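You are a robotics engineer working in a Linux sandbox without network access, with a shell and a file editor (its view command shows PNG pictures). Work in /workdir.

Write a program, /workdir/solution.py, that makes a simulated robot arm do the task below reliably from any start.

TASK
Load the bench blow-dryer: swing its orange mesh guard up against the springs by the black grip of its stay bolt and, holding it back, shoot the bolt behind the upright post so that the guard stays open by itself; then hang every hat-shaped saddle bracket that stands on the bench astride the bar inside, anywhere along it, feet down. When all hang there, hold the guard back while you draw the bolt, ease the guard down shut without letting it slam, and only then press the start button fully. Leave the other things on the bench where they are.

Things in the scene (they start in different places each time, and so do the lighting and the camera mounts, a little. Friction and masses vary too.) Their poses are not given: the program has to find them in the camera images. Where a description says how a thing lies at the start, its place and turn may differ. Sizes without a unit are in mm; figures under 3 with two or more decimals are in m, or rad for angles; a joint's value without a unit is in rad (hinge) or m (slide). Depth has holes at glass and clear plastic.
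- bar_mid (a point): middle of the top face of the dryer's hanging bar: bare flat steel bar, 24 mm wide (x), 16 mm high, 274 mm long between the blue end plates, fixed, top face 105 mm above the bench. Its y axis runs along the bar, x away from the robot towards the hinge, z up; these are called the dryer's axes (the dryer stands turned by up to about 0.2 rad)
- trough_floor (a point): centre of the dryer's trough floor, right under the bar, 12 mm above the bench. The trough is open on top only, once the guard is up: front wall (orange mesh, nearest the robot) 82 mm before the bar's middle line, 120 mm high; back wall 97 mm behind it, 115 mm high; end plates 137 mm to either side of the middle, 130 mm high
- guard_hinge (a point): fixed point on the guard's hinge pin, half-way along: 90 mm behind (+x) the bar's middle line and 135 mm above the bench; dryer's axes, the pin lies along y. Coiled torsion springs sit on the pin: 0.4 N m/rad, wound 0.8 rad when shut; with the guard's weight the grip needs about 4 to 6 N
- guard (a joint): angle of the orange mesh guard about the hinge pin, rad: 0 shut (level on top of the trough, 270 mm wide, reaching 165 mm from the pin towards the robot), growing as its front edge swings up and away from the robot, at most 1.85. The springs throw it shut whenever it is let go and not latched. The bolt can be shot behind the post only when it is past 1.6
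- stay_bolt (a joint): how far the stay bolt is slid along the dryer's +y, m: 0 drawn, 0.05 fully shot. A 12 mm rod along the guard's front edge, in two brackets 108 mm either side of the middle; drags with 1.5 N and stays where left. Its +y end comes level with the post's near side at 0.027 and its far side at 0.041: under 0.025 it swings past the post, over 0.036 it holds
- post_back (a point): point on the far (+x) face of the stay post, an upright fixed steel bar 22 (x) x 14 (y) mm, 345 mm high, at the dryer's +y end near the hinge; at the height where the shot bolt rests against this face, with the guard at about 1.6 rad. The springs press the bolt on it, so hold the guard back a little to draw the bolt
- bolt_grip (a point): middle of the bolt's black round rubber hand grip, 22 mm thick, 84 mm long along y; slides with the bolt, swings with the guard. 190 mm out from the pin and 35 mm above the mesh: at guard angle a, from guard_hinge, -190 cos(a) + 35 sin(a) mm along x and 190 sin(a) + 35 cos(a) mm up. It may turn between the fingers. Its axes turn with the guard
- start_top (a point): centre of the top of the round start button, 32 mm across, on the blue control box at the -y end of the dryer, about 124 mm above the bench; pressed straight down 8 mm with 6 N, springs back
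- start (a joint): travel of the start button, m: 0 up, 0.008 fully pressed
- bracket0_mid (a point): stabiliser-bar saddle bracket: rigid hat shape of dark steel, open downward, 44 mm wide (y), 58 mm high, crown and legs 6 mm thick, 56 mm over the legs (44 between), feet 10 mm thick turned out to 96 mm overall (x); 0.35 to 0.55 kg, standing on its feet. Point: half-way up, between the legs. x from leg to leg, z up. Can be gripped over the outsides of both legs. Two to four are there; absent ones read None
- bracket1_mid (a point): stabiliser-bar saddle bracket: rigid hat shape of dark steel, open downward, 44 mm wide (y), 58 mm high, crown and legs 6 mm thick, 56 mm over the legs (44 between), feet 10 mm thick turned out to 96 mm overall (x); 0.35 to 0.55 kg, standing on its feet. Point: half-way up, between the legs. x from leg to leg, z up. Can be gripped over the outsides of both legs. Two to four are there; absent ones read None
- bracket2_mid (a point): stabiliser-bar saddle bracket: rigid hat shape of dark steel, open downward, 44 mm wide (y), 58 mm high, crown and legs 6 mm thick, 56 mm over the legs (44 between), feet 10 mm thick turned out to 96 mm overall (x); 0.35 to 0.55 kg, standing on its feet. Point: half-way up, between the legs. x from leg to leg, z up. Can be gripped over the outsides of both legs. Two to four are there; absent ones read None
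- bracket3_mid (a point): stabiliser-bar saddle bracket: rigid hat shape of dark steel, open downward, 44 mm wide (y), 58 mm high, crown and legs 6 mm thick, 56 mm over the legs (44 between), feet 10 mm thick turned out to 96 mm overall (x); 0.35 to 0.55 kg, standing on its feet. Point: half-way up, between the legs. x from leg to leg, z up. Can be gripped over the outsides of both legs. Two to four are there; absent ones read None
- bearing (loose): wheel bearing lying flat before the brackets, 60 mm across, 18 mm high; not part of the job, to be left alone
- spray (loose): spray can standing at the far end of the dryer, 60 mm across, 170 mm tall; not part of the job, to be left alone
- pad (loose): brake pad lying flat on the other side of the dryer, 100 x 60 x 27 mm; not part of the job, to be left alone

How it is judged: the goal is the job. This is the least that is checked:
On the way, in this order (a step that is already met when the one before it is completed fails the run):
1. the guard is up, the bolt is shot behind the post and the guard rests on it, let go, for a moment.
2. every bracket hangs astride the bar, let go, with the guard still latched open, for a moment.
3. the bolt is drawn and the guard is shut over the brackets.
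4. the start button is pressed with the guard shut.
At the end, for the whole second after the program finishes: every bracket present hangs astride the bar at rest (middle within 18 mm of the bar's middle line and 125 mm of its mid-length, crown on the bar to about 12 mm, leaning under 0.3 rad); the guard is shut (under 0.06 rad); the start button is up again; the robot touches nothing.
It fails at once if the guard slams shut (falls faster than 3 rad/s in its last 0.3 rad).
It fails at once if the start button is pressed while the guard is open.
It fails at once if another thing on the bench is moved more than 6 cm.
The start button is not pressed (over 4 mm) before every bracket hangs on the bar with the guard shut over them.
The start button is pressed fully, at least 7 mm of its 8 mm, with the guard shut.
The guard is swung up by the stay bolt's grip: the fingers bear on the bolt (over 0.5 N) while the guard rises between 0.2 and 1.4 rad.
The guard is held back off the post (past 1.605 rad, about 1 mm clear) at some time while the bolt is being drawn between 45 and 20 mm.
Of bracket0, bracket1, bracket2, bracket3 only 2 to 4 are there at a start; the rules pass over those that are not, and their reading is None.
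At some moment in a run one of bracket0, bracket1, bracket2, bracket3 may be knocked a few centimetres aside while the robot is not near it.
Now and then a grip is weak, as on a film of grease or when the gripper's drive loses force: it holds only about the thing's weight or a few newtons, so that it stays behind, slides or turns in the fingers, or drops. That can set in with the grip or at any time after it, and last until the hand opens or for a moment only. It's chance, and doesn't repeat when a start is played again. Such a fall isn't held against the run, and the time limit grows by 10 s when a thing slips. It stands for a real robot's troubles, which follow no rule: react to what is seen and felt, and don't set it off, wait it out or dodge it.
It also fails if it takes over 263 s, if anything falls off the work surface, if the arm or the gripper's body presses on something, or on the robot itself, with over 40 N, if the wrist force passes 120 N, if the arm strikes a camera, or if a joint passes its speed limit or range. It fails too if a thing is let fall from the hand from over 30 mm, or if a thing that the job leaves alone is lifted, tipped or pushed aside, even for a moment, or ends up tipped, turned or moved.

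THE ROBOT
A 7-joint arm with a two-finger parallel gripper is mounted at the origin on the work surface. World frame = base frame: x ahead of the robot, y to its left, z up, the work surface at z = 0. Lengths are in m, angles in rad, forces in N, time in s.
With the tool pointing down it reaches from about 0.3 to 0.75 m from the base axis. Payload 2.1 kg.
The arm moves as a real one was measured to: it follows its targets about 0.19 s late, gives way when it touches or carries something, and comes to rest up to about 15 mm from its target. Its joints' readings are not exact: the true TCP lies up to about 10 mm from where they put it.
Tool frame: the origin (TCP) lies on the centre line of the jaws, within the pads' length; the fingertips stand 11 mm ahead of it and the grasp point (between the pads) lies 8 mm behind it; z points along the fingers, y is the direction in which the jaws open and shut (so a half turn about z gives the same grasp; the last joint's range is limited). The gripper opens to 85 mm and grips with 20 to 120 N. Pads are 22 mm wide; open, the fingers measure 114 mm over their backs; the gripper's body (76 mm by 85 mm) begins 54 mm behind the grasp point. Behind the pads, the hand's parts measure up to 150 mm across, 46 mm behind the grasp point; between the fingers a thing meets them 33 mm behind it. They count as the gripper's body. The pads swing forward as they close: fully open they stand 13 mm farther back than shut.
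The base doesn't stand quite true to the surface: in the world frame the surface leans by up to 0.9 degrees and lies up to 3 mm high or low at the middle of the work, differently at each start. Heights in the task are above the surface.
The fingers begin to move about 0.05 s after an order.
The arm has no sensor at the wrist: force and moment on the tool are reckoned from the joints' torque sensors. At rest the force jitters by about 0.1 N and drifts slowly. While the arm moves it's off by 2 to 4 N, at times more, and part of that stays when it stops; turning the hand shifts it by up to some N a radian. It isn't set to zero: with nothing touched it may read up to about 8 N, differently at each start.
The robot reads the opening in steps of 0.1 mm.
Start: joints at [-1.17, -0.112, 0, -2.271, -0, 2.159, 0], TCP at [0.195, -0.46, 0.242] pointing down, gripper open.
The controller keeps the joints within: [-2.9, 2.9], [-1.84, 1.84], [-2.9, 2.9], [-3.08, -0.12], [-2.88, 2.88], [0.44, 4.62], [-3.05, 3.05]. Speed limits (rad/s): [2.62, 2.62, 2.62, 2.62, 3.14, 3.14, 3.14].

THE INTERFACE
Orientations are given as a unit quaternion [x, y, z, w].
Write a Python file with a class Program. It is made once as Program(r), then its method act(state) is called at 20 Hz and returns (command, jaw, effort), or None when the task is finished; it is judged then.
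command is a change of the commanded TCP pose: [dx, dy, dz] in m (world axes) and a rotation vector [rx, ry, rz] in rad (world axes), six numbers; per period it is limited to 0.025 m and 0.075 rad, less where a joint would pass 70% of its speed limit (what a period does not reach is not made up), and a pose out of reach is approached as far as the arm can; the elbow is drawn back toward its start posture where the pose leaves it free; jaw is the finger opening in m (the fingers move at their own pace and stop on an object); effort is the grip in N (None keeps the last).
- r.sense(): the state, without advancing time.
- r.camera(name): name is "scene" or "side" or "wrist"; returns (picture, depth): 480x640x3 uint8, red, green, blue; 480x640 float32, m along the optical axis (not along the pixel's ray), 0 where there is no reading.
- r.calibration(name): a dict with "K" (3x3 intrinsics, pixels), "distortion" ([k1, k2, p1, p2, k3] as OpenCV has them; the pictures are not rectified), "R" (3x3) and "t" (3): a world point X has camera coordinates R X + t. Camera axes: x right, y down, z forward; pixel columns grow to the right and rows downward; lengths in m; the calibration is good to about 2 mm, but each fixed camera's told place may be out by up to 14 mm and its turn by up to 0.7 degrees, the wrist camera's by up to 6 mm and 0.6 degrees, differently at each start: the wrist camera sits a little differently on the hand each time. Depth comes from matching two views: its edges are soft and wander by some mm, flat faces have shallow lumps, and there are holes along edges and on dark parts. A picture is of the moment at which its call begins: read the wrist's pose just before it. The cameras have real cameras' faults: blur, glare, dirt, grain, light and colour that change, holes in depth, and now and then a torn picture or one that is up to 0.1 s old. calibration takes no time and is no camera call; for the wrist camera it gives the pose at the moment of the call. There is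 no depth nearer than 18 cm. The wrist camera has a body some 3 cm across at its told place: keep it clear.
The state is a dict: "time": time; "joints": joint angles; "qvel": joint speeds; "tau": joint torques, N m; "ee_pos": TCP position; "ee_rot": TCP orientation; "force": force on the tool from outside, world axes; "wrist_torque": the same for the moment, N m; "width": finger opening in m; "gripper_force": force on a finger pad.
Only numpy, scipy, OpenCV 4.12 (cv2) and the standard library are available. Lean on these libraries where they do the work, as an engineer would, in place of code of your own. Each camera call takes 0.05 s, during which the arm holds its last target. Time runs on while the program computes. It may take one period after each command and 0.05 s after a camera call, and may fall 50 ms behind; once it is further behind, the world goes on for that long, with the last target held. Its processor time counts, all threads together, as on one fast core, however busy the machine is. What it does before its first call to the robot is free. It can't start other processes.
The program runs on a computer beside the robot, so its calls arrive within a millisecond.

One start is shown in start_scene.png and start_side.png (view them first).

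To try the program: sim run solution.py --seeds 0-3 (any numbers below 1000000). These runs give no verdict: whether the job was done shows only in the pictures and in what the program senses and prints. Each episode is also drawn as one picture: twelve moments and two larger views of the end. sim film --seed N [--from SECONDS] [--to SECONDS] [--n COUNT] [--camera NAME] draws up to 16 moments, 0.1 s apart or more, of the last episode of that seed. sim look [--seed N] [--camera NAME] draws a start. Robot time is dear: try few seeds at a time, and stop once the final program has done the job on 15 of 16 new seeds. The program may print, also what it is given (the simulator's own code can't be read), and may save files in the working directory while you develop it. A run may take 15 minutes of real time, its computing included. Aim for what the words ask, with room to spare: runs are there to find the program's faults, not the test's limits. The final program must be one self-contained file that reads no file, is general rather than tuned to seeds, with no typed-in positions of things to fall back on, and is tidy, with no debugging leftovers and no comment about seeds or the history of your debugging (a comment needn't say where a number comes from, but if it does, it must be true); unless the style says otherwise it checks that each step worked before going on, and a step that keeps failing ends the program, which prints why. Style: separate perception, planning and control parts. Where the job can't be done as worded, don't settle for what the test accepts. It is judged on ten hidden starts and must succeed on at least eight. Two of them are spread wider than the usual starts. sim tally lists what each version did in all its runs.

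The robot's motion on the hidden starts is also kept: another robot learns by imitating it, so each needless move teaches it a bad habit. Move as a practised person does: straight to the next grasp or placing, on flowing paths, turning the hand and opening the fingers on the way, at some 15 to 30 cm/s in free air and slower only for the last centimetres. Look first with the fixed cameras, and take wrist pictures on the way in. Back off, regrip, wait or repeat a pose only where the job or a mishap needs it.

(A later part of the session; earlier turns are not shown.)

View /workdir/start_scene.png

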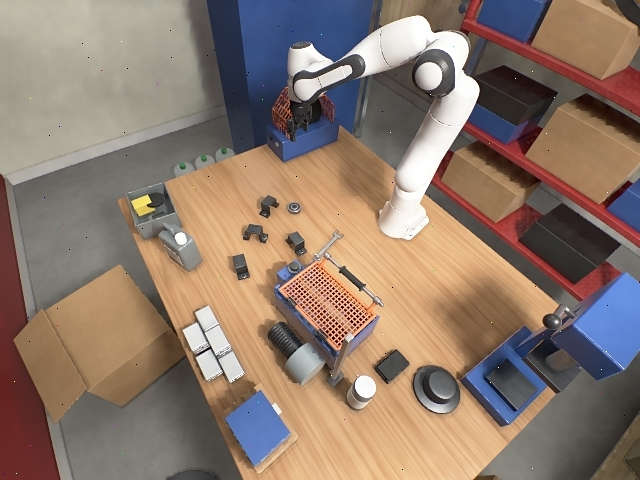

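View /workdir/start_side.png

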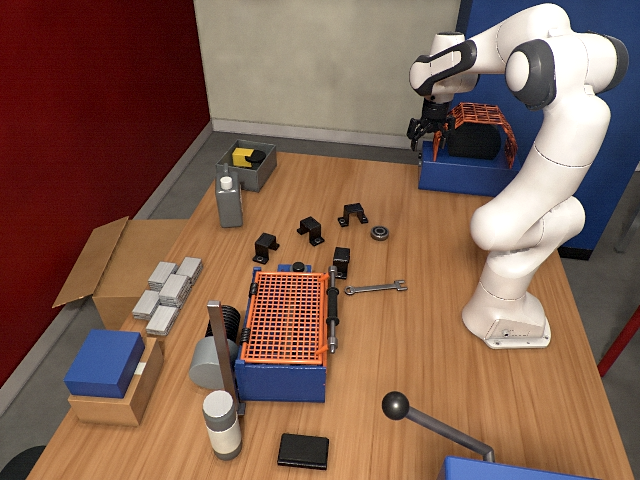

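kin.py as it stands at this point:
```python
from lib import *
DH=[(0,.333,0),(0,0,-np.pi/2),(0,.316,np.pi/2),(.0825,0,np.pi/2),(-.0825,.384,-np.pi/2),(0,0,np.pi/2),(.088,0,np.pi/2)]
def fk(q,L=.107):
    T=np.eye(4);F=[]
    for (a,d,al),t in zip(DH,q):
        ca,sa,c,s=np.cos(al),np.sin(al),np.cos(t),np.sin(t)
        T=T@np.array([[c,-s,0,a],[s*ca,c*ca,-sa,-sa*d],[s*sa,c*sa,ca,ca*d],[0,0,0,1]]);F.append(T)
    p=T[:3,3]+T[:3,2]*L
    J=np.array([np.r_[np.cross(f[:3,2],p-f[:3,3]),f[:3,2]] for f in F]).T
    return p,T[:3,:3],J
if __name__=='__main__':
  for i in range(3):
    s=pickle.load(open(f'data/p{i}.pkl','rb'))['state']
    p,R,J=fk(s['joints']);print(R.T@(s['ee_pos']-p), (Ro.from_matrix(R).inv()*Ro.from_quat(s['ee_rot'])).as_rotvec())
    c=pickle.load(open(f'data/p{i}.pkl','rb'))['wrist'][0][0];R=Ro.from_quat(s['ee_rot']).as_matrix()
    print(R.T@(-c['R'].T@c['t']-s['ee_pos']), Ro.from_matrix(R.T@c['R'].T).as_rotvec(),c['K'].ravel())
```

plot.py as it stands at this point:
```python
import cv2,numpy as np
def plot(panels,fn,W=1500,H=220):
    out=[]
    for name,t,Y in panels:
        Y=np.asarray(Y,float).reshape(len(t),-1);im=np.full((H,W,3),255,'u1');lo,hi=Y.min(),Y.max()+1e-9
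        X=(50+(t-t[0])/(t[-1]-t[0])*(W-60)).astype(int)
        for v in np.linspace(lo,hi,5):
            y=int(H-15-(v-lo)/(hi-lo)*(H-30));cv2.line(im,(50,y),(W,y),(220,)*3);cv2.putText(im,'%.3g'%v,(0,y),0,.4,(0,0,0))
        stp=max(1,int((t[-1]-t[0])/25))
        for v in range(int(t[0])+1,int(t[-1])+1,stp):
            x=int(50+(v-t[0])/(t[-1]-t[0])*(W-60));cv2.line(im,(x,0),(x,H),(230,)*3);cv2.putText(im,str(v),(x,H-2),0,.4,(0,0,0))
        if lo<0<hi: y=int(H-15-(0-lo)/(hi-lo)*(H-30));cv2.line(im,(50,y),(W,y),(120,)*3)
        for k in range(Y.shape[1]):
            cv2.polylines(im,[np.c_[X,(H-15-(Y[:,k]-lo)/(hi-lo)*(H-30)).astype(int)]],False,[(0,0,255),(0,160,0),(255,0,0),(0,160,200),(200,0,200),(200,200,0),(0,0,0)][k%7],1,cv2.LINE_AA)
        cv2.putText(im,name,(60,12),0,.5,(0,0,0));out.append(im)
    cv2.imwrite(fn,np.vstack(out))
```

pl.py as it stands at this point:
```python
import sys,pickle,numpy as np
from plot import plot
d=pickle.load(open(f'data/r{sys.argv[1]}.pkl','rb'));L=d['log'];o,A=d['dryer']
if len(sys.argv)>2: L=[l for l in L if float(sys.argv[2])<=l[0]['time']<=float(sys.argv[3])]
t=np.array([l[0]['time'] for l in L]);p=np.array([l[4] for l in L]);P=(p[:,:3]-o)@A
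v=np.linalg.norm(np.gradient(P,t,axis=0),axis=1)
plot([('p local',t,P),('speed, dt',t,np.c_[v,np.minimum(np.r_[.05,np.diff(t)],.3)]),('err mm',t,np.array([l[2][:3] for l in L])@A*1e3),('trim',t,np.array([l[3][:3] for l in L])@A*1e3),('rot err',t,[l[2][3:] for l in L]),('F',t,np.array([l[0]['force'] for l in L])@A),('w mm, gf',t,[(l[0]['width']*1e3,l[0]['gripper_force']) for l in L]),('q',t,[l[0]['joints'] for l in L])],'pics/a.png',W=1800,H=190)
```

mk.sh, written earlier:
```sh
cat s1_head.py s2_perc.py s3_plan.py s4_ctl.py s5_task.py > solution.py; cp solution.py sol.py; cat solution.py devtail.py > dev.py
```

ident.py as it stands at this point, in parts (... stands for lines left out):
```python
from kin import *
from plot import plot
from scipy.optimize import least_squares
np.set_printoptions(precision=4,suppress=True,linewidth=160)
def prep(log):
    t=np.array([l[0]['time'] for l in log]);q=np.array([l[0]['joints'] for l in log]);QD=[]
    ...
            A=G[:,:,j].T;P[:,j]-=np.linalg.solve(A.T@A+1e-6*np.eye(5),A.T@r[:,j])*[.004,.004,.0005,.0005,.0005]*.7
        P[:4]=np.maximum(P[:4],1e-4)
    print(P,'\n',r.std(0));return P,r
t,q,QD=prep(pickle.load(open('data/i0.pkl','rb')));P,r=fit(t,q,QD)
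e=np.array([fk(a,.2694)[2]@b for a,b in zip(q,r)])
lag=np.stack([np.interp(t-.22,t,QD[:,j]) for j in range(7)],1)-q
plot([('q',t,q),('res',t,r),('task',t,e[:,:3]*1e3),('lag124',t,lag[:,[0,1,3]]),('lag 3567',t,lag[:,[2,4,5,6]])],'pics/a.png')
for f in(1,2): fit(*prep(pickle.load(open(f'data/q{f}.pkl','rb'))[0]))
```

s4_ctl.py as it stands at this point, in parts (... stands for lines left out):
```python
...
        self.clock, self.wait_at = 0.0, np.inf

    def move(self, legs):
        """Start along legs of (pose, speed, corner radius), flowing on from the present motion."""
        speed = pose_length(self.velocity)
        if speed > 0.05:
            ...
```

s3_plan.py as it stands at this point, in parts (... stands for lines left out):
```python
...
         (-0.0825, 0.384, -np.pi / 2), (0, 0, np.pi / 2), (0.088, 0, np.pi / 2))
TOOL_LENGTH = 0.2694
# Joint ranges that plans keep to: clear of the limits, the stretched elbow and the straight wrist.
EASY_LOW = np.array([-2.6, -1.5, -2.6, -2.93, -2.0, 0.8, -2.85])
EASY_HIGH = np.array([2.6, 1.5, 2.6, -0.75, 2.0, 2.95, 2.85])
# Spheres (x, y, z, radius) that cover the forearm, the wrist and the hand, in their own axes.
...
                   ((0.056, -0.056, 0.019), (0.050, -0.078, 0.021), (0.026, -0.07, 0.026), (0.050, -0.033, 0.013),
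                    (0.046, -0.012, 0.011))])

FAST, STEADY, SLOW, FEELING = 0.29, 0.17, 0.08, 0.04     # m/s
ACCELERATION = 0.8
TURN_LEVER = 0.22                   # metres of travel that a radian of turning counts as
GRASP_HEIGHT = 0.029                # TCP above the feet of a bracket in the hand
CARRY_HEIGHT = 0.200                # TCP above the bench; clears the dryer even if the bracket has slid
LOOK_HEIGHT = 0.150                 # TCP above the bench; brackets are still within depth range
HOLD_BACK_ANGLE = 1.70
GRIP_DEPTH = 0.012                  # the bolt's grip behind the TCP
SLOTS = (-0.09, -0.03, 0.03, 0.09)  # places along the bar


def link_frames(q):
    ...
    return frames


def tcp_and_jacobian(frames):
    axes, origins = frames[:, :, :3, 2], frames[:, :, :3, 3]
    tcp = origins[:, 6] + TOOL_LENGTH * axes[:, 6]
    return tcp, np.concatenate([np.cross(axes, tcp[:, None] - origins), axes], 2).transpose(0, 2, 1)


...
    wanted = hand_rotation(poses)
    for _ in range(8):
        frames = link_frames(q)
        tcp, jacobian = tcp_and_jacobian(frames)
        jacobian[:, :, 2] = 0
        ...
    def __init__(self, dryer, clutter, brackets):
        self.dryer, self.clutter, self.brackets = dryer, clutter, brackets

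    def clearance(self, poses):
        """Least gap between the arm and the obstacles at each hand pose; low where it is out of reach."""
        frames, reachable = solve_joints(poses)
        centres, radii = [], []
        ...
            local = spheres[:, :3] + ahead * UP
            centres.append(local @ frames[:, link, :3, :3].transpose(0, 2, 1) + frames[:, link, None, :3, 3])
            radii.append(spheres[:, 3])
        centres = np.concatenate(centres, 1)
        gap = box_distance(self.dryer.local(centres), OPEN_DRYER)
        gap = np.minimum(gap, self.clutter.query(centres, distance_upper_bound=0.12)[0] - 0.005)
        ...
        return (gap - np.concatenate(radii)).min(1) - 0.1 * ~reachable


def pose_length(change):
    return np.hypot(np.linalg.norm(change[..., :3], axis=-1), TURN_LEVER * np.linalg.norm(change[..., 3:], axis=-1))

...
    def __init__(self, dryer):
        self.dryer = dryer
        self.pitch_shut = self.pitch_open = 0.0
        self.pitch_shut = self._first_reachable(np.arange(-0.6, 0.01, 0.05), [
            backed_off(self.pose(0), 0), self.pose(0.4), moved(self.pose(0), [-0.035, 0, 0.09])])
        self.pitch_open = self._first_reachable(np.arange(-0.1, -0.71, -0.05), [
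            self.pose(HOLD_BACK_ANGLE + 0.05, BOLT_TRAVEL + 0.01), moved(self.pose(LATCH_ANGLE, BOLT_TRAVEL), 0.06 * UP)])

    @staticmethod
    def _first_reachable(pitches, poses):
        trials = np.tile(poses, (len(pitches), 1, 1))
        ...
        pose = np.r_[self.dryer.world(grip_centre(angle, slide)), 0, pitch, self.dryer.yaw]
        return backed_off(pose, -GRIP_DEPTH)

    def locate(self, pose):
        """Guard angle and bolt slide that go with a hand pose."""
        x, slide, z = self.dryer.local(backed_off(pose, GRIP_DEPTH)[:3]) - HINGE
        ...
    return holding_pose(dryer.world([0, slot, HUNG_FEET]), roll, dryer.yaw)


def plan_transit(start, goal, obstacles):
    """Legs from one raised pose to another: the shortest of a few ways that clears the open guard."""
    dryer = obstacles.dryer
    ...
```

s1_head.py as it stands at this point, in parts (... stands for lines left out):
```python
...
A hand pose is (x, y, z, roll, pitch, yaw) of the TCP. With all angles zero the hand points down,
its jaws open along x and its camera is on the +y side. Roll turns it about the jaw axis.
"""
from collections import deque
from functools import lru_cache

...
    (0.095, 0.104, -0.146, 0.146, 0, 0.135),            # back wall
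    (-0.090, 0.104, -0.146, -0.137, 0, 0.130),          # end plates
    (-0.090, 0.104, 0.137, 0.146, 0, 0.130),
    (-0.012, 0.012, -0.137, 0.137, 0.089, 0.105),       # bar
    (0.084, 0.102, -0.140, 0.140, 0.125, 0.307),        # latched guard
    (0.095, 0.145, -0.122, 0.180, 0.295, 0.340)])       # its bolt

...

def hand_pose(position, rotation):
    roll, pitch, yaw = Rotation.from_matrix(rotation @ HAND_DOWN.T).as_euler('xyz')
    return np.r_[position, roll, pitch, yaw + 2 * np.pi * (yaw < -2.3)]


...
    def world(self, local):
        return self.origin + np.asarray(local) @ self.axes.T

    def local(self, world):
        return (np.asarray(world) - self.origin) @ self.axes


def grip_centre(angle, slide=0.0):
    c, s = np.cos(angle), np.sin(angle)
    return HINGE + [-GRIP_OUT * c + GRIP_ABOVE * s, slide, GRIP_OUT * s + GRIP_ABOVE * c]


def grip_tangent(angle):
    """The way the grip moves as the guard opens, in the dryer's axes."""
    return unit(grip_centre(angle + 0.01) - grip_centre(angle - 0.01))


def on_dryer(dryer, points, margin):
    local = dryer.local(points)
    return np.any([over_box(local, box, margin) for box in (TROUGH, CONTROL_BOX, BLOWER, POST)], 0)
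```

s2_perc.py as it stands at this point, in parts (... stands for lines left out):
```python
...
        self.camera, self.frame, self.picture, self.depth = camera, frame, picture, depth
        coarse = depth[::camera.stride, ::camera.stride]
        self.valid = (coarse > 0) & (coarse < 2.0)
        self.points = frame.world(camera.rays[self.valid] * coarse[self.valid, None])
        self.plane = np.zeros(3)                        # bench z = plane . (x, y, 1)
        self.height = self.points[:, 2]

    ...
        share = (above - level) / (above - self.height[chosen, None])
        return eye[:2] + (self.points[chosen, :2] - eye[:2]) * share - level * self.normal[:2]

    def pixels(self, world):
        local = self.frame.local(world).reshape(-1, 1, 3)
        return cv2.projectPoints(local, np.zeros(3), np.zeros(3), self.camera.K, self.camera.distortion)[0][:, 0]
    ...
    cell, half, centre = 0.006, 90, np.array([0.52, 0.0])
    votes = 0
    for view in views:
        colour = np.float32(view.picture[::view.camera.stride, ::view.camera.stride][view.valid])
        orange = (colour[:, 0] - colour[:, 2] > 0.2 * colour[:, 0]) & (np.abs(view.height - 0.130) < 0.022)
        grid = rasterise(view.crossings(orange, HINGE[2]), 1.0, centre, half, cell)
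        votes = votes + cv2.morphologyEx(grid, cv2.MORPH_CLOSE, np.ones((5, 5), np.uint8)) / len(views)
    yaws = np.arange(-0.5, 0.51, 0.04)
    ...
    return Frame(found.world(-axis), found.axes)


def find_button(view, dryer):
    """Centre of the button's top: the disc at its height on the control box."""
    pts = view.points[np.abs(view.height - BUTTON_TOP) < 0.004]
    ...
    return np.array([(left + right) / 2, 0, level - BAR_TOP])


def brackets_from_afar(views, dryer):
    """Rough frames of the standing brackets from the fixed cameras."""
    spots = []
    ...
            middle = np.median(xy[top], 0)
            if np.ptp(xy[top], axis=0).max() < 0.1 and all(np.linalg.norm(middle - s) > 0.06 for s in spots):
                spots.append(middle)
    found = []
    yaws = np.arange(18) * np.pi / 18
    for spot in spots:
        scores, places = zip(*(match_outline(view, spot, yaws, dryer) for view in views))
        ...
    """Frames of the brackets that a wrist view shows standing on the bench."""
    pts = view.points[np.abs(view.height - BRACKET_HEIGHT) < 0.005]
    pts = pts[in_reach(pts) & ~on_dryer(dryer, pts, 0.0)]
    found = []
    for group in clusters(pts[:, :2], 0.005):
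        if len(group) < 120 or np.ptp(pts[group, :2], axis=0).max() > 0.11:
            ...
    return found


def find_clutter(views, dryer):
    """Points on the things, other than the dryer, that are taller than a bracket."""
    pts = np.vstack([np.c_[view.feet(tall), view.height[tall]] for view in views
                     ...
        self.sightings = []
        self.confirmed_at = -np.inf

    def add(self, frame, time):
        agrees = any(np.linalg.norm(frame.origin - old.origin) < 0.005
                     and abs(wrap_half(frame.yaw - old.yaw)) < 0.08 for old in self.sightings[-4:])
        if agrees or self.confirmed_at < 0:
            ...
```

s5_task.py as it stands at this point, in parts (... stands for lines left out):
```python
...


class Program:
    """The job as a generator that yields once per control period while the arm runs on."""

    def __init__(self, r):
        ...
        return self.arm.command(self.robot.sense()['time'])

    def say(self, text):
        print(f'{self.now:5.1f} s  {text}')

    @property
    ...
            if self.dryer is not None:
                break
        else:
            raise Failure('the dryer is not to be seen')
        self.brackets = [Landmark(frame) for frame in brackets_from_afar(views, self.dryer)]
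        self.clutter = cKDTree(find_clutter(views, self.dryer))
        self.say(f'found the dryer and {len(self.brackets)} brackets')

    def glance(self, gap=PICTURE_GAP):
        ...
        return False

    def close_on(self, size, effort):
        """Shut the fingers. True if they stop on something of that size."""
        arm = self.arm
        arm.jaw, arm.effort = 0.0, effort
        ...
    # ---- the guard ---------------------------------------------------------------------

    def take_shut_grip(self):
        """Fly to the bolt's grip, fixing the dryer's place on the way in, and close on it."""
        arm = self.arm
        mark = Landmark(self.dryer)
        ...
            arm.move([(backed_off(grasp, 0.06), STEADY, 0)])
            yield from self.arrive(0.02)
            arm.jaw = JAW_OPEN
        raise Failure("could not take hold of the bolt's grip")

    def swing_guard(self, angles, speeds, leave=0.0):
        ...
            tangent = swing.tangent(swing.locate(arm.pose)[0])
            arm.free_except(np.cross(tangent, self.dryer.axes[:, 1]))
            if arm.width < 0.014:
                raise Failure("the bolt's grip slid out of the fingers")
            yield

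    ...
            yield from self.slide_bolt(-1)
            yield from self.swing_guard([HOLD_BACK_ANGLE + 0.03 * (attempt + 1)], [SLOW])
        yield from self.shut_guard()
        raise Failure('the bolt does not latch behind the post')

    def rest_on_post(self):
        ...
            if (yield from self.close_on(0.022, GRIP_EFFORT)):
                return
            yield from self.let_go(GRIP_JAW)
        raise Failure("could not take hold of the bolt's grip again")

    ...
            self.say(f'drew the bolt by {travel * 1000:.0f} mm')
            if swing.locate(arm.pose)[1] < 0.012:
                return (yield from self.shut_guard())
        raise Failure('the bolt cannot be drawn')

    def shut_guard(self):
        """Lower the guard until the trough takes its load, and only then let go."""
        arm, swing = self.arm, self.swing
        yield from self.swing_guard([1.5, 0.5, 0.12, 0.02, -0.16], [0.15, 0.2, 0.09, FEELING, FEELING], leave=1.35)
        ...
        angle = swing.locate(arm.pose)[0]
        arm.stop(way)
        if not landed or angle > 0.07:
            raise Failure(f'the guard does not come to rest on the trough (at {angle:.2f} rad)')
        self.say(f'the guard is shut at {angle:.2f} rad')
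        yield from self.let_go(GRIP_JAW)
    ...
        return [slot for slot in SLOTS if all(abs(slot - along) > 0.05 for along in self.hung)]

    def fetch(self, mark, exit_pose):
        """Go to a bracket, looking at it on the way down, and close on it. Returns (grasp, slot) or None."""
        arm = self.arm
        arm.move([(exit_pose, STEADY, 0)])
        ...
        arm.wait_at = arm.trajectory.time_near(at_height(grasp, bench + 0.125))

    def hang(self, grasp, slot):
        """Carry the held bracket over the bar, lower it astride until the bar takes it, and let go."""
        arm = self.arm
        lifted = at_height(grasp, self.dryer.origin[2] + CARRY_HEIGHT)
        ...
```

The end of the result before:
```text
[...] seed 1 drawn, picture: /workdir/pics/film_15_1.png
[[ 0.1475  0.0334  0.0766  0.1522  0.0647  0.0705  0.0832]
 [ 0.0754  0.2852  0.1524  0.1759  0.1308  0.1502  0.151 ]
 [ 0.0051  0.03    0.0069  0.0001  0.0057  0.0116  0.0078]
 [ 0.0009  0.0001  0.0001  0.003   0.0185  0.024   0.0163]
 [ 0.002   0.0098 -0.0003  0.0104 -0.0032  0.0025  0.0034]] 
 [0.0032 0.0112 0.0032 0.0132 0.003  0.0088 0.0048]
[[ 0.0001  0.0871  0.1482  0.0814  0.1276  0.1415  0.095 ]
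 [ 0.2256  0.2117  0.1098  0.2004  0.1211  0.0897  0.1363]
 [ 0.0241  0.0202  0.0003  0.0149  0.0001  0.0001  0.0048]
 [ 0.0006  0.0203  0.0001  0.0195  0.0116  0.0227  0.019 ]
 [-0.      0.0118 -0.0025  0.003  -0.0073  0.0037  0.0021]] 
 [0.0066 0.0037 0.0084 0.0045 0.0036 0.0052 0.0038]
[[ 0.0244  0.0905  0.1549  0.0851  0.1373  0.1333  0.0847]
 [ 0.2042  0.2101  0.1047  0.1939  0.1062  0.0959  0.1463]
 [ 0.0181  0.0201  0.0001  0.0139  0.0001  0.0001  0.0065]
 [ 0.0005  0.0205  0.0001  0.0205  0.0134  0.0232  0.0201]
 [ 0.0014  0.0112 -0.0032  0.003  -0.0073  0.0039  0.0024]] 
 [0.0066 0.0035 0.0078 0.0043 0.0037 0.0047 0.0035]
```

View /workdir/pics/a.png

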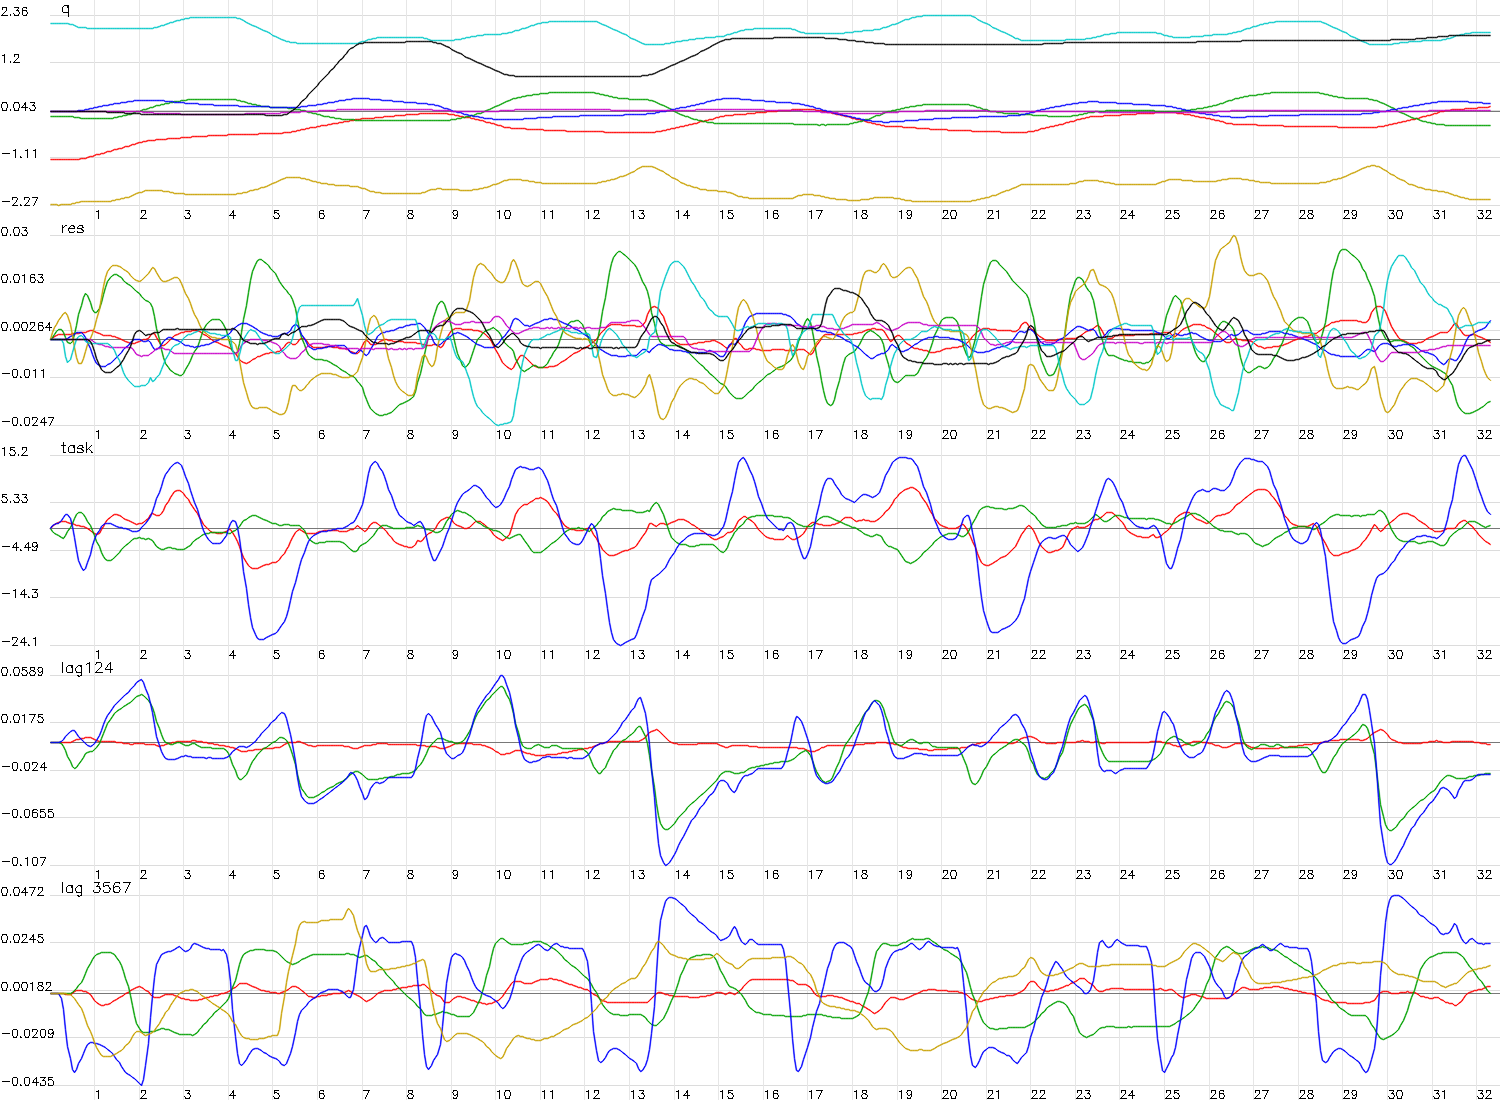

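```bash
cd /workdir; cat > ident2.py <<'E'
from kin import *
from sol import link_frames
from plot import plot
np.set_printoptions(precision=3,suppress=True,linewidth=160)
exec(open('ident.py').read().split('def sim')[0].split('linewidth=160)')[1])
MASS=[2.9,2.9,2.2,2.2,2.3,1.8,1.9];COM=[(0,-.03,-.07),(0,-.07,.03),(.04,.02,-.04),(-.04,.04,.025),(0,.04,-.11),(.05,0,.005),(0,0,.13)]
def mats(q):
    F=link_frames(q);z=F[:,:,:3,2];o=F[:,:,:3,3];M=np.zeros((len(q),7,7))
    for i in range(7):
        c=F[:,i,:3,:3]@np.array(COM[i])+o[:,i];Jv=np.cross(z,c[:,None]-o);Jv[:,i+1:]=0;Jw=z.copy();Jw[:,i+1:]=0
        M+=MASS[i]*Jv@Jv.transpose(0,2,1)+[.01,.01,.01,.01,.02,.003,.004][i]*Jw@Jw.transpose(0,2,1)
    return M,z,o
def sim(t,q,QD,P):
    h=.0125;T=np.arange(t[0],t[-1]+h,h);I=lambda Y,T:np.stack([np.interp(T,t,y) for y in Y.T],1)
    M,z,o=mats(I(q,T));U=np.stack([I(QD,T-p[0]) for p in P],1);n=len(P)
    x=np.tile(q[0],(n,1));v=np.zeros((n,7));X=[];E=np.eye(7);c=lambda k:P[:,k,None,None]
    Kq,Dq,f=P[:,8:15,None]*E,P[:,15:22,None]*E,P[:,22:29]
    for i in range(len(T)):
        X.append(x);Jv=np.cross(z[i],(o[i,6]+z[i,6]*c(5))-o[i]);A=Jv@Jv.transpose(0,2,1);B=z[i]@z[i].T
        K=c(1)*A+c(2)*B+Kq;D=c(3)*A+c(4)*B+Dq;Mi=M[i]+c(6)*E
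        H=Mi+h*D+h*h*K;b=Mi@v[...,None]+h*K@(U[i]-x)[...,None];w=v
        for k in range(3): w=np.linalg.solve(H+h*(f/np.sqrt(w*w+(P[:,7:8]*(1 if k else 4))**2))[...,None]*E,b)[...,0]
        v=w;x=x+h*v
    X=np.array(X);return X[np.minimum(np.rint((t-t[0])/h).astype(int),len(X)-1)].transpose(1,0,2)
if __name__=='__main__':
  S=[prep(pickle.load(open('data/i0.pkl','rb'))),prep(pickle.load(open('data/q1.pkl','rb'))[0])]
  JJ=[np.array([fk(a,.2694)[2] for a in s[1]])*np.array([1,1,1,.25,.25,.25])[:,None] for s in S]
  res=lambda P:np.hstack([(J@(sim(*s,P)-s[1])[...,None]).reshape(len(P),-1) for s,J in zip(S,JJ)])
  p0=np.r_[.06,400,15,37,2,.107,.1,.002,40,30,50,25,35,25,10,4,6,5,5,3,2,1,.4,.8,.4,.8,.5,.6,.3];a=np.zeros(len(p0))
  for it in range(12):
    R=res(p0*np.exp(np.vstack([a,a+.03*np.eye(len(a))])));G=(R[1:]-R[0]).T/.03;print(R[0].std()*1e3,end=' ',flush=True)
    a-=np.clip(np.linalg.solve(G.T@G+np.eye(len(a))*(3e-4+1e-4),G.T@R[0]+1e-4*a),-.5,.5)
  p=p0*np.exp(a);print('\n',p[:8],'\n',p[8:].reshape(3,7));np.save('model.npy',p)
  r=R[0].reshape(-1,6);print(r.std(0)*1e3);plot([('res',np.arange(len(r))*.05,r[:,:3]*1e3),('res',np.arange(len(r))*.05,r[:,3:]*4)],'pics/a.png')
E
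OMP_NUM_THREADS=1 python3 ident2.py
```

View /workdir/pics/a.png

```text
4.64537162176084 1.5356904697898404 1.3361076842972144 1.328898786745626 1.3272880672892997 1.3265587653047872 1.3262001775558292 1.3260152476064428 1.3259165265067487 1.3258622948304277 1.3258317171381087 1.3258140468975597 
 [  0.108 439.181  10.763  41.418   1.391   0.121   0.064   0.001] 
 [[29.909 28.113 39.446 16.939 26.442 35.598  9.763]
 [ 4.008  6.372  4.819  3.902  2.798  3.175  1.15 ]
 [ 0.517  1.003  0.342  0.766  0.686  0.969  0.315]]
[0.911 0.762 0.697 0.495 0.499 0.403]
```

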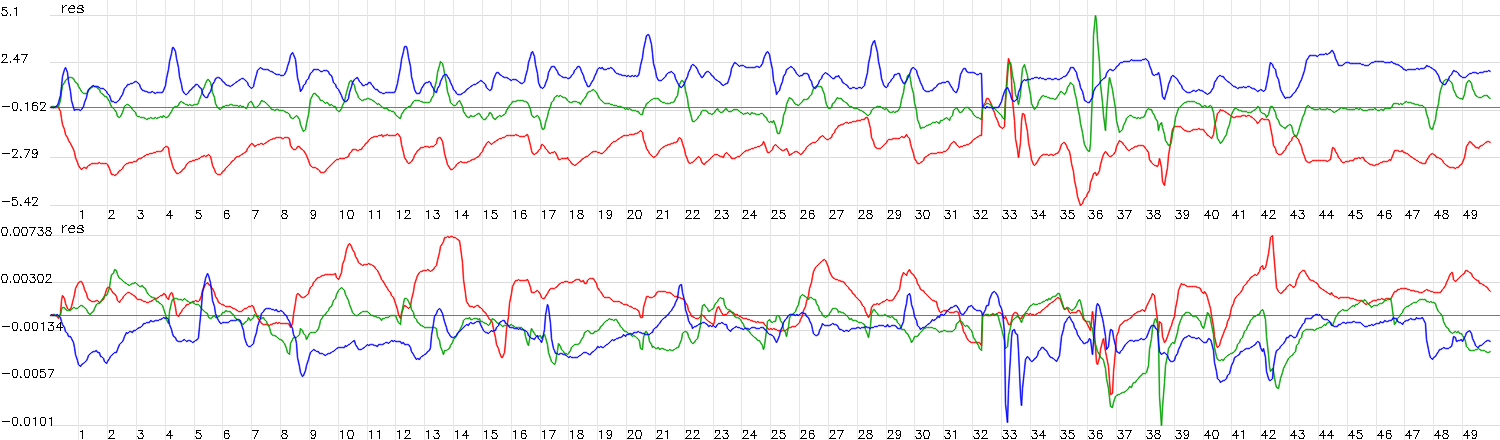

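```bash
cd /workdir; cat > s4_ctl.py <<'E'
# ======================================================================================
# Control
# ======================================================================================

PERIOD = 0.05
# The arm as fitted to its free motion: springs and dampers at the flange and in the joints,
# dry friction, and a delay. The link masses are estimates.
DELAY = 0.11
FLANGE_STIFFNESS = np.repeat([440.0, 11.0], 3)
FLANGE_DAMPING = np.repeat([41.0, 1.4], 3)
JOINT_STIFFNESS = np.array([30.0, 28.0, 39.0, 17.0, 26.0, 35.0, 10.0])
JOINT_DAMPING = np.array([4.0, 6.4, 4.8, 3.9, 2.8, 3.2, 1.15])
JOINT_FRICTION = np.array([0.50, 0.95, 0.33, 0.73, 0.65, 0.92, 0.30])
JOINT_INERTIA = 0.07
LINK_MASSES = np.array([2.9, 2.9, 2.2, 2.2, 2.3, 1.8, 1.9])
LINK_CENTRES = np.array([(0, -0.03, -0.07), (0, -0.07, 0.03), (0.04, 0.02, -0.04), (-0.04, 0.04, 0.025),
                         (0, 0.04, -0.11), (0.05, 0, 0.005), (0, 0, 0.13)])
# The second-order response that the hand is made to have.
RESPONSE_LAG, RESPONSE_MASS = 0.16, 0.009
TRIM_RATE = 1.6


def target_lead(state, velocity, acceleration, error, load):
    """How far the target must lie from the hand's wanted pose to overcome the arm's damping,
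    inertia and friction, and to bear a load."""
    frames = link_frames(state['joints'][None])
    jacobian = point_jacobian(frames, TOOL_LENGTH)[1][0]
    flange = point_jacobian(frames, 0.12)[1][0]
    axes, origins = frames[0, :, :3, 2], frames[0, :, :3, 3]
    centres = origins + np.einsum('lij,lj->li', frames[0, :, :3, :3], LINK_CENTRES)
    levers = np.cross(axes, centres[:, None] - origins) * np.tri(7)[..., None]
    inertia = np.einsum('l,lik,ljk->ij', LINK_MASSES, levers, levers) + JOINT_INERTIA * np.eye(7)
    stiffness = flange.T * FLANGE_STIFFNESS @ flange + np.diag(JOINT_STIFFNESS)
    damping = flange.T * FLANGE_DAMPING @ flange + np.diag(JOINT_DAMPING)
    inverse = jacobian.T @ np.linalg.inv(jacobian @ jacobian.T + 2e-4 * np.eye(6))
    speed = inverse @ velocity + state['qvel'] - inverse @ jacobian @ state['qvel']
    sense = np.tanh((speed + inverse @ error) / 0.025)
    torque = damping @ speed + inertia @ inverse @ acceleration + JOINT_FRICTION * sense - jacobian[:3].T @ load
    return jacobian @ np.linalg.solve(stiffness, torque)


def pose_change_to_twist(pose, change):
    """A small change of a pose's six numbers as a shift and a rotation vector in world axes."""
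    pitch, yaw = pose[4:]
    turn = turn_z(yaw) @ [change[3] * np.cos(pitch), change[4], change[5] - change[3] * np.sin(pitch)]
    return np.r_[change[:3], turn]


class Arm:
    """Follows trajectories: leads the target by the arm's model and trims out what error is left."""

    def __init__(self, state):
        self.time = state['time']
        self.sent_position, self.sent_rotation = state['ee_pos'].copy(), Rotation.from_quat(state['ee_rot'])
        self.forces = deque(maxlen=12)
        self.observe(state)
        self.reference, self.velocity = self.pose.copy(), np.zeros(6)
        self.wanted, self.wanted_velocity = self.pose.copy(), np.zeros(6)
        self.history = deque([np.r_[self.time, self.wanted]], 8)
        self.trajectory, self.clock, self.wait_at = None, 0.0, np.inf
        self.error, self.trim = np.zeros(6), np.zeros(6)
        self.contact = np.zeros(3)                      # direction of an expected contact, not to be trimmed
        self.load = np.zeros(3)                         # force expected on the hand
        self.jaw, self.effort = JAW_OPEN, 40.0

    @property
    def force(self):
        return np.mean(list(self.forces)[-3:], 0)

    @property
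    def steady_force(self):
        return np.median(self.forces, 0)

    @property
    def width(self):
        return self.state['width']

    @property
    def time_left(self):
        return 0.0 if self.trajectory is None else self.trajectory.times[-1] - self.clock

    def distance_to(self, pose):
        return np.linalg.norm(self.pose[:3] - pose[:3])

    def follow(self, poses, limits):
        self.trajectory = Trajectory(poses, limits, pose_length(self.velocity))
        self.clock, self.wait_at, self.contact = 0.0, np.inf, np.zeros(3)

    def move(self, legs):
        """Start along legs of (pose, speed, corner radius), flowing on from the present motion."""
        speed = pose_length(self.velocity)
        if speed > 0.06:
            lead = self.velocity * speed / (2 * ACCELERATION)
            legs = [(self.reference + lead, speed, 0.9 * pose_length(lead))] + legs
        self.follow(*round_corners(self.reference, legs))

    def bend(self, change):
        """Shift the rest of the trajectory."""
        if self.time_left > 0.15:
            self.trajectory.bend(change, self.clock, max(0.3, pose_length(change) / 0.06))
        else:
            self.move([(self.trajectory.poses[-1] + change, SLOW, 0)])

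    def stop(self, direction):
        """Stop, and bring the reference back along a direction to where the hand is."""
        self.trajectory, self.velocity, self.wanted_velocity = None, np.zeros(6), np.zeros(6)
        self.reference = moved(self.reference, direction * (direction @ (self.pose - self.reference)[:3]))
        self.wanted = self.reference.copy()
        self.history = deque([np.r_[self.time, self.wanted]], 8)

    def observe(self, state):
        self.state = state
        self.pose = hand_pose(state['ee_pos'], Rotation.from_quat(state['ee_rot']).as_matrix())
        self.forces.append(state['force'])

    def command(self, now):
        dt, self.time = np.clip(now - self.time, PERIOD, 2.2 * PERIOD), now
        before = self.reference
        if self.trajectory is not None:
            self.clock += dt * np.clip((self.wait_at - self.clock) / 0.15, 0, 1)
            self.reference = self.trajectory.at(self.clock)
        self.velocity = (self.reference - before) / dt
        for share in np.arange(1, 11) / 10:
            pull = before + share * (self.reference - before) - self.wanted
            acceleration = (pull - RESPONSE_LAG * self.wanted_velocity) / RESPONSE_MASS
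            self.wanted_velocity = self.wanted_velocity + acceleration * dt / 10
            self.wanted = self.wanted + self.wanted_velocity * dt / 10
        self.history.append(np.r_[now, self.wanted])
        free_error = self._update_trim(dt)
        offset = self.trim + target_lead(self.state, pose_change_to_twist(self.wanted, self.wanted_velocity),
                                         pose_change_to_twist(self.wanted, acceleration), free_error, self.load)
        rotation = Rotation.from_rotvec(offset[3:]) * Rotation.from_matrix(hand_rotation(self.wanted))
        step = self.wanted[:3] + offset[:3] - self.sent_position
        turn = (rotation * self.sent_rotation.inv()).as_rotvec()
        step *= min(1, 0.0245 / max(np.linalg.norm(step), 1e-9))
        turn *= min(1, 0.074 / max(np.linalg.norm(turn), 1e-9))
        self.sent_position = self.sent_position + step
        self.sent_rotation = Rotation.from_rotvec(turn) * self.sent_rotation
        return np.r_[step, turn], self.jaw, self.effort

    def _update_trim(self, dt):
        past = np.array(self.history).T
        expected = np.array([np.interp(self.state['time'] - DELAY, past[0], row) for row in past[1:]])
        self.error = pose_change_to_twist(expected, expected - self.pose)
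        free_error = moved(self.error, -self.contact * (self.contact @ self.error[:3]))
        limit = np.repeat([0.02, 0.08], 3)
        self.trim = np.clip(self.trim + TRIM_RATE * dt * free_error, -limit, limit)
        return free_error


E
python3 - <<'E'
s=open('s3_plan.py').read()
def rep(a,b):
    global s
    assert a in s,a
    s=s.replace(a,b)
def between(a,b,new):
    global s
    i=s.index(a);j=s.index(b,i) if b else len(s)
    s=s[:i]+new+s[j:]
rep('''def tcp_and_jacobian(frames):
''','''def point_jacobian(frames, ahead):
    """A point on the last joint's axis, and its Jacobian."""
''')
rep('''    tcp = origins[:, 6] + TOOL_LENGTH * axes[:, 6]
    return tcp, np.concatenate([np.cross(axes, tcp[:, None] - origins), axes], 2)''','''    point = origins[:, 6] + ahead * axes[:, 6]
    return point, np.concatenate([np.cross(axes, point[:, None] - origins), axes], 2)''')
rep("tcp_and_jacobian(frames)","point_jacobian(frames, TOOL_LENGTH)")
rep("-2.93, -2.0","-2.88, -2.0")
rep("FAST, STEADY, SLOW, FEELING = 0.29, 0.17, 0.08, 0.04 ","FAST, STEADY, SLOW, FEELING = 0.28, 0.18, 0.09, 0.05 ")
rep("LOOK_HEIGHT = 0.150                 # TCP above the bench; brackets are still within depth range\n","LOOK_HEIGHT = 0.115                 # TCP above the bench; any lower and a crown is too near for depth\n")
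rep("GRIP_DEPTH = 0.012 ","GRIP_DEPTH = 0.014 ")
rep("SLOTS = (-0.09, -0.03, 0.03, 0.09)  # places along the bar\n","")
rep('''    def clearance(self, poses):
        """Least gap between the arm and the obstacles at each hand pose; low where it is out of reach."""''','''    def gap(self, points):
        gap = box_distance(self.dryer.local(points), OPEN_DRYER)
        gap = np.minimum(gap, self.clutter.query(points, distance_upper_bound=0.12)[0] - 0.004)
        for bracket in self.brackets:
            gap = np.minimum(gap, box_distance(bracket.local(points), BRACKET))
        return gap

    def clearance(self, poses, loaded=False):
        """Least gap between the arm and the obstacles at each hand pose; low where it is out of reach."""''')
between("        centres = np.concatenate(centres, 1)","def pose_length",'''        if loaded:
            for side in (-0.028, 0.028):
                centres.append((poses[:, :3] + side * frames[:, 6, :3, 1] - 0.018 * UP)[:, None])
                radii.append([0.029])
        centres = np.concatenate(centres, 1)
        gap = np.minimum(self.gap(centres), centres[..., 2] - self.dryer.origin[2] + 0.015)
        return (gap - np.concatenate(radii)).min(1) - 0.1 * ~reachable


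''')
between("        self.pitch_shut = self._first","    @staticmethod",'''        self.pitch_shut = self._first_reachable(np.arange(-0.5, 0.01, 0.05), [
            self.pose(0), self.pose(0.4), self.look_pose()])
        self.pitch_open = self._first_reachable(np.arange(-0.1, -0.71, -0.05), [
            self.pose(HOLD_BACK_ANGLE + 0.05, BOLT_TRAVEL + 0.01),
            backed_off(self.pose(LATCH_ANGLE, BOLT_TRAVEL), 0.06)])

''')
rep('''    def locate(self, pose):''','''    def look_pose(self):
        """Above the shut guard's grip, with the bolt in the wrist camera's depth range."""
        pose = moved(self.pose(0), self.dryer.axes @ [0.06 * self.pitch_shut, -0.015, 0.155])
        pose[4] *= 0.6
        return pose

    def locate(self, pose):''')
between("def plan_transit",None,'''def free_slots(hung, count):
    """Places along the bar for so many more brackets, as widely spaced as those that hang allow."""
    for pitch, end in ((0.060, 0.090), (0.055, 0.100), (0.050, 0.106)):
        slots = []
        for along in np.arange(-end, end + 0.0005, 0.001):
            if all(abs(along - other) > pitch - 0.0005 for other in hung + slots):
                slots.append(along)
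        if len(slots) >= count:
            break
    if not slots:
        raise Failure('no room is left on the bar')
    return slots


def plan_route(start, ways_out, way_in, obstacles, loaded=False):
    """Legs from a pose, by one of some legs out, to the leg in: the shortest of a few ways that is clear.

    The ways are straight, or keep high, or go round the end of the open guard.
    """
    dryer, goal = obstacles.dryer, way_in[0]
    routes = []
    for way_out in ways_out:
        first = way_out[0]
        a, b = dryer.local(first[:3])[:2], dryer.local(goal[:3])[:2]
        leaving = b[1] < a[1]
        outer = b if leaving else a
        ways = [[], [a + 0.4 * (b - a)], [a + 0.6 * (b - a)]]
        for y in (-0.16, -0.22, -0.28):
            mouth, corner = [-0.025, y], [outer[0], y - 0.02]
            ways += [[mouth], [corner], [mouth, corner] if leaving else [corner, mouth]]
        for way in ways:
            run = np.cumsum(np.linalg.norm(np.diff([a, *way, b], axis=0), axis=1))
            legs = [way_out]
            for xy, share in zip(way, run / max(run[-1], 1e-6)):
                via = first + (goal - first) * (share ** 1.5 if leaving else 1 - (1 - share) ** 1.5)
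                via[:3] = *dryer.world([*xy, 0])[:2], max(first[2], goal[2])
                legs.append((via, FAST, 0.1))
            legs.append(way_in)
            routes.append((pose_length(np.diff([start] + [leg[0] for leg in legs], axis=0)).sum(), legs))
    ends = np.array([ways_out[-1][0], goal])
    end_gaps = obstacles.clearance(ends, loaded)
    best = (-np.inf, None)
    for length, legs in sorted(routes, key=lambda route: route[0]):
        poses = round_corners(start, legs)[0]
        poses = poses[::max(1, len(poses) // 18)]
        away = np.linalg.norm(poses[:, None, :2] - ends[:, :2], axis=2)
        between = (away.min(1) > 0.02) & (np.linalg.norm(poses[:, :2] - start[:2], axis=1) > 0.02)
        if not between.any():
            return legs
        # Next to an end that is itself tight, no more room than there can be asked for.
        needed = np.minimum(0.02, (end_gaps - 0.004 + 0.05 * away[between]).min(1))
        spare = (obstacles.clearance(poses[between], loaded) - needed).min()
        if spare >= 0:
            return legs
        best = max(best, (spare - 0.03 * length, legs), key=lambda entry: entry[0])
    return best[1]


def grasps_of_any_side():
    """Hand frames, in a bracket's axes, that close on it from all round without striking it, and their widths."""
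    surface = bracket_surface()[0]
    grasps = []
    for jaw_axis, width, spots in (
            (0, 0.056, [(0, y, z) for z in (0.036, 0.042) for y in (0, -0.009, 0.009)]),
            (1, 0.044, [(s * x, 0, z) for x, z in ((0.024, 0.03), (0.02, 0.046), (0.03, 0.012)) for s in (-1, 1)])):
        half = width / 2
        hand = [(-0.014, 0.014, half + 0.002, half + 0.03, -0.06, 0.01),
                (-0.014, 0.014, -half - 0.03, -half - 0.002, -0.06, 0.01), (-0.04, 0.04, -0.07, 0.07, -0.2, -0.037)]
        y = np.eye(3)[jaw_axis]
        for angle in np.arange(-12, 12) * np.pi / 12:
            z = Rotation.from_rotvec(angle * y).apply(-UP)
            free = [frame for spot in spots for frame in [Frame(spot + 0.011 * z, np.c_[np.cross(y, z), y, z])]
                    if box_distance(frame.local(surface), hand).min() > 0]
            for frame in free[:1 + 2 * jaw_axis]:
                grasps += [(frame, width), (Frame(frame.origin, frame.axes * [-1, -1, 1]), width)]
    return grasps


def plan_righting(bracket, spots, obstacles, now):
    """How to lift a fallen bracket and stand it on one of some spots: (grasp, width, release), or None.

    One that cannot be stood up in one go is laid on its side.
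    """
    def poses_for(frames):
        return np.array([hand_pose(frame.origin, frame.axes) for frame in frames])

    def costs(poses):
        ways = np.array([[pose, backed_off(pose, 0.05), moved(pose, 0.1 * UP)] for pose in poses])
        gaps = obstacles.clearance(ways.reshape(-1, 6)).reshape(len(poses), -1).min(1)
        slant = np.arccos(-hand_rotation(poses)[:, 2, 2])
        return np.where(gaps > -0.003, slant ** 2 + 100 * np.maximum(0.015 - gaps, 0), np.inf)

    options = [(grasp, width) for grasp, width in grasps_of_any_side() if (bracket.axes @ grasp.axes)[2, 2] < -0.45]
    if not options:
        return None
    picks = poses_for(bracket.carry(grasp) for grasp, _ in options)
    pick_costs = costs(picks) + 0.15 * np.abs(picks[:, 5] - now[5]) + [0.3 * (width < 0.05) for _, width in options]
    rests = [(0.0, Frame([0, 0, 0], np.eye(3)))] + [
        (4.0, Frame([0, 0.029 * side, 0.022], Rotation.from_euler('x', side * np.pi / 2).as_matrix()))
        for side in (-1, 1) if bracket.axes[2, 2] < -0.5]
    best = (np.inf, None)
    for k in np.argsort(pick_costs):
        grasp, width = options[k]
        for extra, rest in rests:
            held = rest.carry(grasp)
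            if pick_costs[k] + extra >= best[0] or held.axes[2, 2] > -0.45:
                continue
            places = [Frame.standing(spot, yaw) for spot in spots for yaw in np.arange(12) * np.pi / 6]
            puts = poses_for(place.carry(held) for place in places)
            room = [obstacles.gap(place.carry(rest).world(bracket_surface()[0][::20])).min() for place in places]
            total = (pick_costs[k] + extra + costs(puts) + pose_length(puts - picks[k])
                     + 100 * np.maximum(0.03 - np.array(room), 0))
            if total.min() < best[0]:
                best = (total.min(), (picks[k], width, puts[total.argmin()]))
    return best[1]


''')
open('s3_plan.py','w').write(s)

s=open('s1_head.py').read()
rep('''    def local(self, world):
        return (np.asarray(world) - self.origin) @ self.axes
''','''    def local(self, world):
        return (np.asarray(world) - self.origin) @ self.axes

    def carry(self, frame):
        """A frame given in this one, in the world."""
        return Frame(self.world(frame.origin), self.axes @ frame.axes)


@lru_cache(maxsize=None)
def bracket_surface():
    """Points 3 mm apart on a bracket's surface, and their normals."""
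    points, normals = [], []
    for box in BRACKET:
        low, high = box[0::2], box[1::2]
        for normal in np.vstack([np.eye(3), -np.eye(3)]):
            lines = [np.linspace(a + 0.001, b - 0.001, int((b - a) / 0.003) + 1) if n == 0 else [b if n > 0 else a]
                     for a, b, n in zip(low, high, normal)]
            face = np.stack(np.meshgrid(*lines), -1).reshape(-1, 3)
            face = face[box_distance(face + 0.001 * normal, BRACKET) > 0.0005]
            points.append(face)
            normals.append(np.tile(normal, (len(face), 1)))
    return np.vstack(points), np.vstack(normals)
''')
rep("    (-0.012, 0.012, -0.137, 0.137, 0.089, 0.105),       # bar\n","    (-0.090, 0.104, -0.146, 0.146, 0, 0.012),           # floor\n    (-0.012, 0.012, -0.137, 0.137, 0.089, 0.105),       # bar\n")
rep("    return np.r_[position, roll, pitch, yaw + 2 * np.pi * (yaw < -2.3)]","    return np.r_[position, roll, pitch, yaw + 2 * np.pi * (yaw < -2.3)]")
open('s1_head.py','w').write(s)

s=open('s2_perc.py').read()
rep('''        self.points = frame.world(camera.rays[self.valid] * coarse[self.valid, None])
''','''        self.points = frame.world(camera.rays[self.valid] * coarse[self.valid, None])
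''')
rep('''    def pixels(self''','''    def colours(self, chosen):
        return np.float32(self.picture[::self.camera.stride, ::self.camera.stride][self.valid][chosen])

    def sees_past(self, world):
        """Which world points the camera sees through, so that nothing can be there."""
        u, v = np.rint(self.pixels(world)).astype(int).T
        inside = (u >= 0) & (u < 640) & (v >= 0) & (v < 480)
        return inside & (self.depth[v.clip(0, 479), u.clip(0, 639)] > self.frame.local(world)[:, 2] + 0.012)

    def pixels(self''')
rep('''        colour = np.float32(view.picture[::view.camera.stride, ::view.camera.stride][view.valid])
        orange = (colour[:, 0] - colour[:, 2] > 0.2 * colour[:, 0]) & (np.abs(view.height - 0.130) < 0.022)
''','''        level = np.flatnonzero(np.abs(view.height - 0.130) < 0.022)
        red, _, blue = view.colours(level).T
        orange = level[red - blue > 0.2 * red]
''')
between("def brackets_from_afar","    found = []\n    yaws",'''def bar_cover(view, dryer):
    """Places along the bar, and for each whether it is seen under a crown (1), bare (-1) or not at all (0)."""
    along = np.arange(-32, 33) * 0.004
    pts = dryer.local(view.points)
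    pts = pts[(np.abs(pts[:, 0]) < 0.042) & (np.abs(pts[:, 1]) < 0.13) & (np.abs(pts[:, 2] - BAR_TOP - 0.005) < 0.016)]
    strips = rasterise(pts[:, :2], 1.0, np.zeros(2), 32, 0.004)
    across = strips.sum(0) * 0.004
    middle = strips[30:35].sum(0) >= 4
    crown = middle & (across > 0.043)
    beside = np.c_[np.zeros(len(along)), along, np.full(len(along), BAR_TOP + 0.006)]
    open_sides = np.all([view.sees_past(dryer.world(beside + [x, 0, 0])) for x in (-0.02, 0.02)], 0)
    return along, crown.astype(int) - (~crown & open_sides)


def hung_brackets(view, dryer):
    """Places along the bar of the brackets seen hanging on it."""
    along, cover = bar_cover(view, dryer)
    covered = along[cover > 0]
    places = []
    for run in np.split(covered, np.flatnonzero(np.diff(covered) > 0.009) + 1):
        count = round((len(run) + 1) * 0.004 / CROWN_SIZE[1])
        places += [run[0] + np.ptp(run) * (k + 0.5) / count for k in range(count)]
    return places


def bracket_spots(view, dryer):
    """Where a fixed camera shows small dark things of a bracket's height, on their side of the dryer."""
    chosen = np.flatnonzero((view.height > 0.025) & (view.height < 0.25) & in_reach(view.points))
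    chosen = chosen[(dryer.local(view.points[chosen])[:, 1] < -0.06) & ~on_dryer(dryer, view.points[chosen], 0.012)]
    xy, height, red = view.feet(chosen), view.height[chosen], view.colours(chosen)[:, 0]
    bench = np.median(view.colours(np.flatnonzero(np.abs(view.height) < 0.005)[::20])[:, 0])
    spots = []
    for group in clusters(xy, 0.006):
        peak = np.percentile(height[group], 95)
        top = group[height[group] > peak - 0.012]
        if (len(group) >= 30 and 0.036 < peak < 0.08 and np.ptp(xy[top], axis=0).max() < 0.11
                and np.median(red[top]) < 0.62 * bench):
            spots.append(np.median(xy[top], 0))
    return spots


def brackets_from_afar(views, dryer):
    """Rough frames of the standing brackets from the fixed cameras."""
    spots = []
    for view in views:
        spots += [spot for spot in bracket_spots(view, dryer) if all(np.linalg.norm(spot - s) > 0.065 for s in spots)]
''')
rep('''def find_clutter''','''def loose_points(view, dryer, brackets):
    """Points above the bench that belong neither to the open dryer nor to known brackets."""
    pts = view.points[(view.height > 0.008) & (view.height < 0.22) & view.solid()]
    pts = pts[box_distance(dryer.local(pts), OPEN_DRYER) > 0.005]
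    for bracket in brackets:
        pts = pts[box_distance(bracket.local(pts), BRACKET) > 0.009]
    return pts


def find_fallen_bracket(view, loose):
    """Frame of a bracket lying in any way among some loose points, or None."""
    loose = loose[in_reach(loose)]
    best = (0.62, None)
    for group in clusters(loose[:, :2], 0.008):
        pts = loose[group]
        tall = pts[:, 2].max() - view.on_bench(pts[0, :2])[2] > 0.035
        if tall and len(pts) > 200 and 0.04 < np.ptp(pts[:, :2], axis=0).max() < 0.17:
            best = max(best, fit_bracket(view, pts), key=lambda entry: entry[0])
    return best[1]


def fit_bracket(view, cloud):
    """Register the bracket's shape to a cloud from many starting turns. Returns (score, frame)."""
    model, model_normals = bracket_surface()
    pts = cloud[np.linspace(0, len(cloud) - 1, 140).astype(int)]
    patches = cloud[cKDTree(cloud).query(pts, 20)[1]]
    normals = np.linalg.svd(patches - patches.mean(1, keepdims=True))[2][:, 2]
    sight = unit(view.frame.origin - pts.mean(0))
    normals *= np.sign(normals @ sight)[:, None]
    tree = cKDTree(np.c_[model, 0.012 * model_normals])
    square = Rotation.create_group('O').as_matrix()
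    square = square[square[:, :, 0].sum(1) > 0]         # a half turn about its z leaves a bracket the same
    axes = np.concatenate([turn_z(yaw) @ square for yaw in (0, np.pi / 6, np.pi / 3)]
                          + [Rotation.create_group('I').as_matrix()])
    facing = np.maximum(model_normals @ (sight @ axes).T, 0).T
    origins = pts.mean(0) - np.einsum('sij,sj->si', axes, facing @ model / facing.sum(1, keepdims=True))
    for step, scale in enumerate(np.geomspace(0.015, 0.003, 14)):
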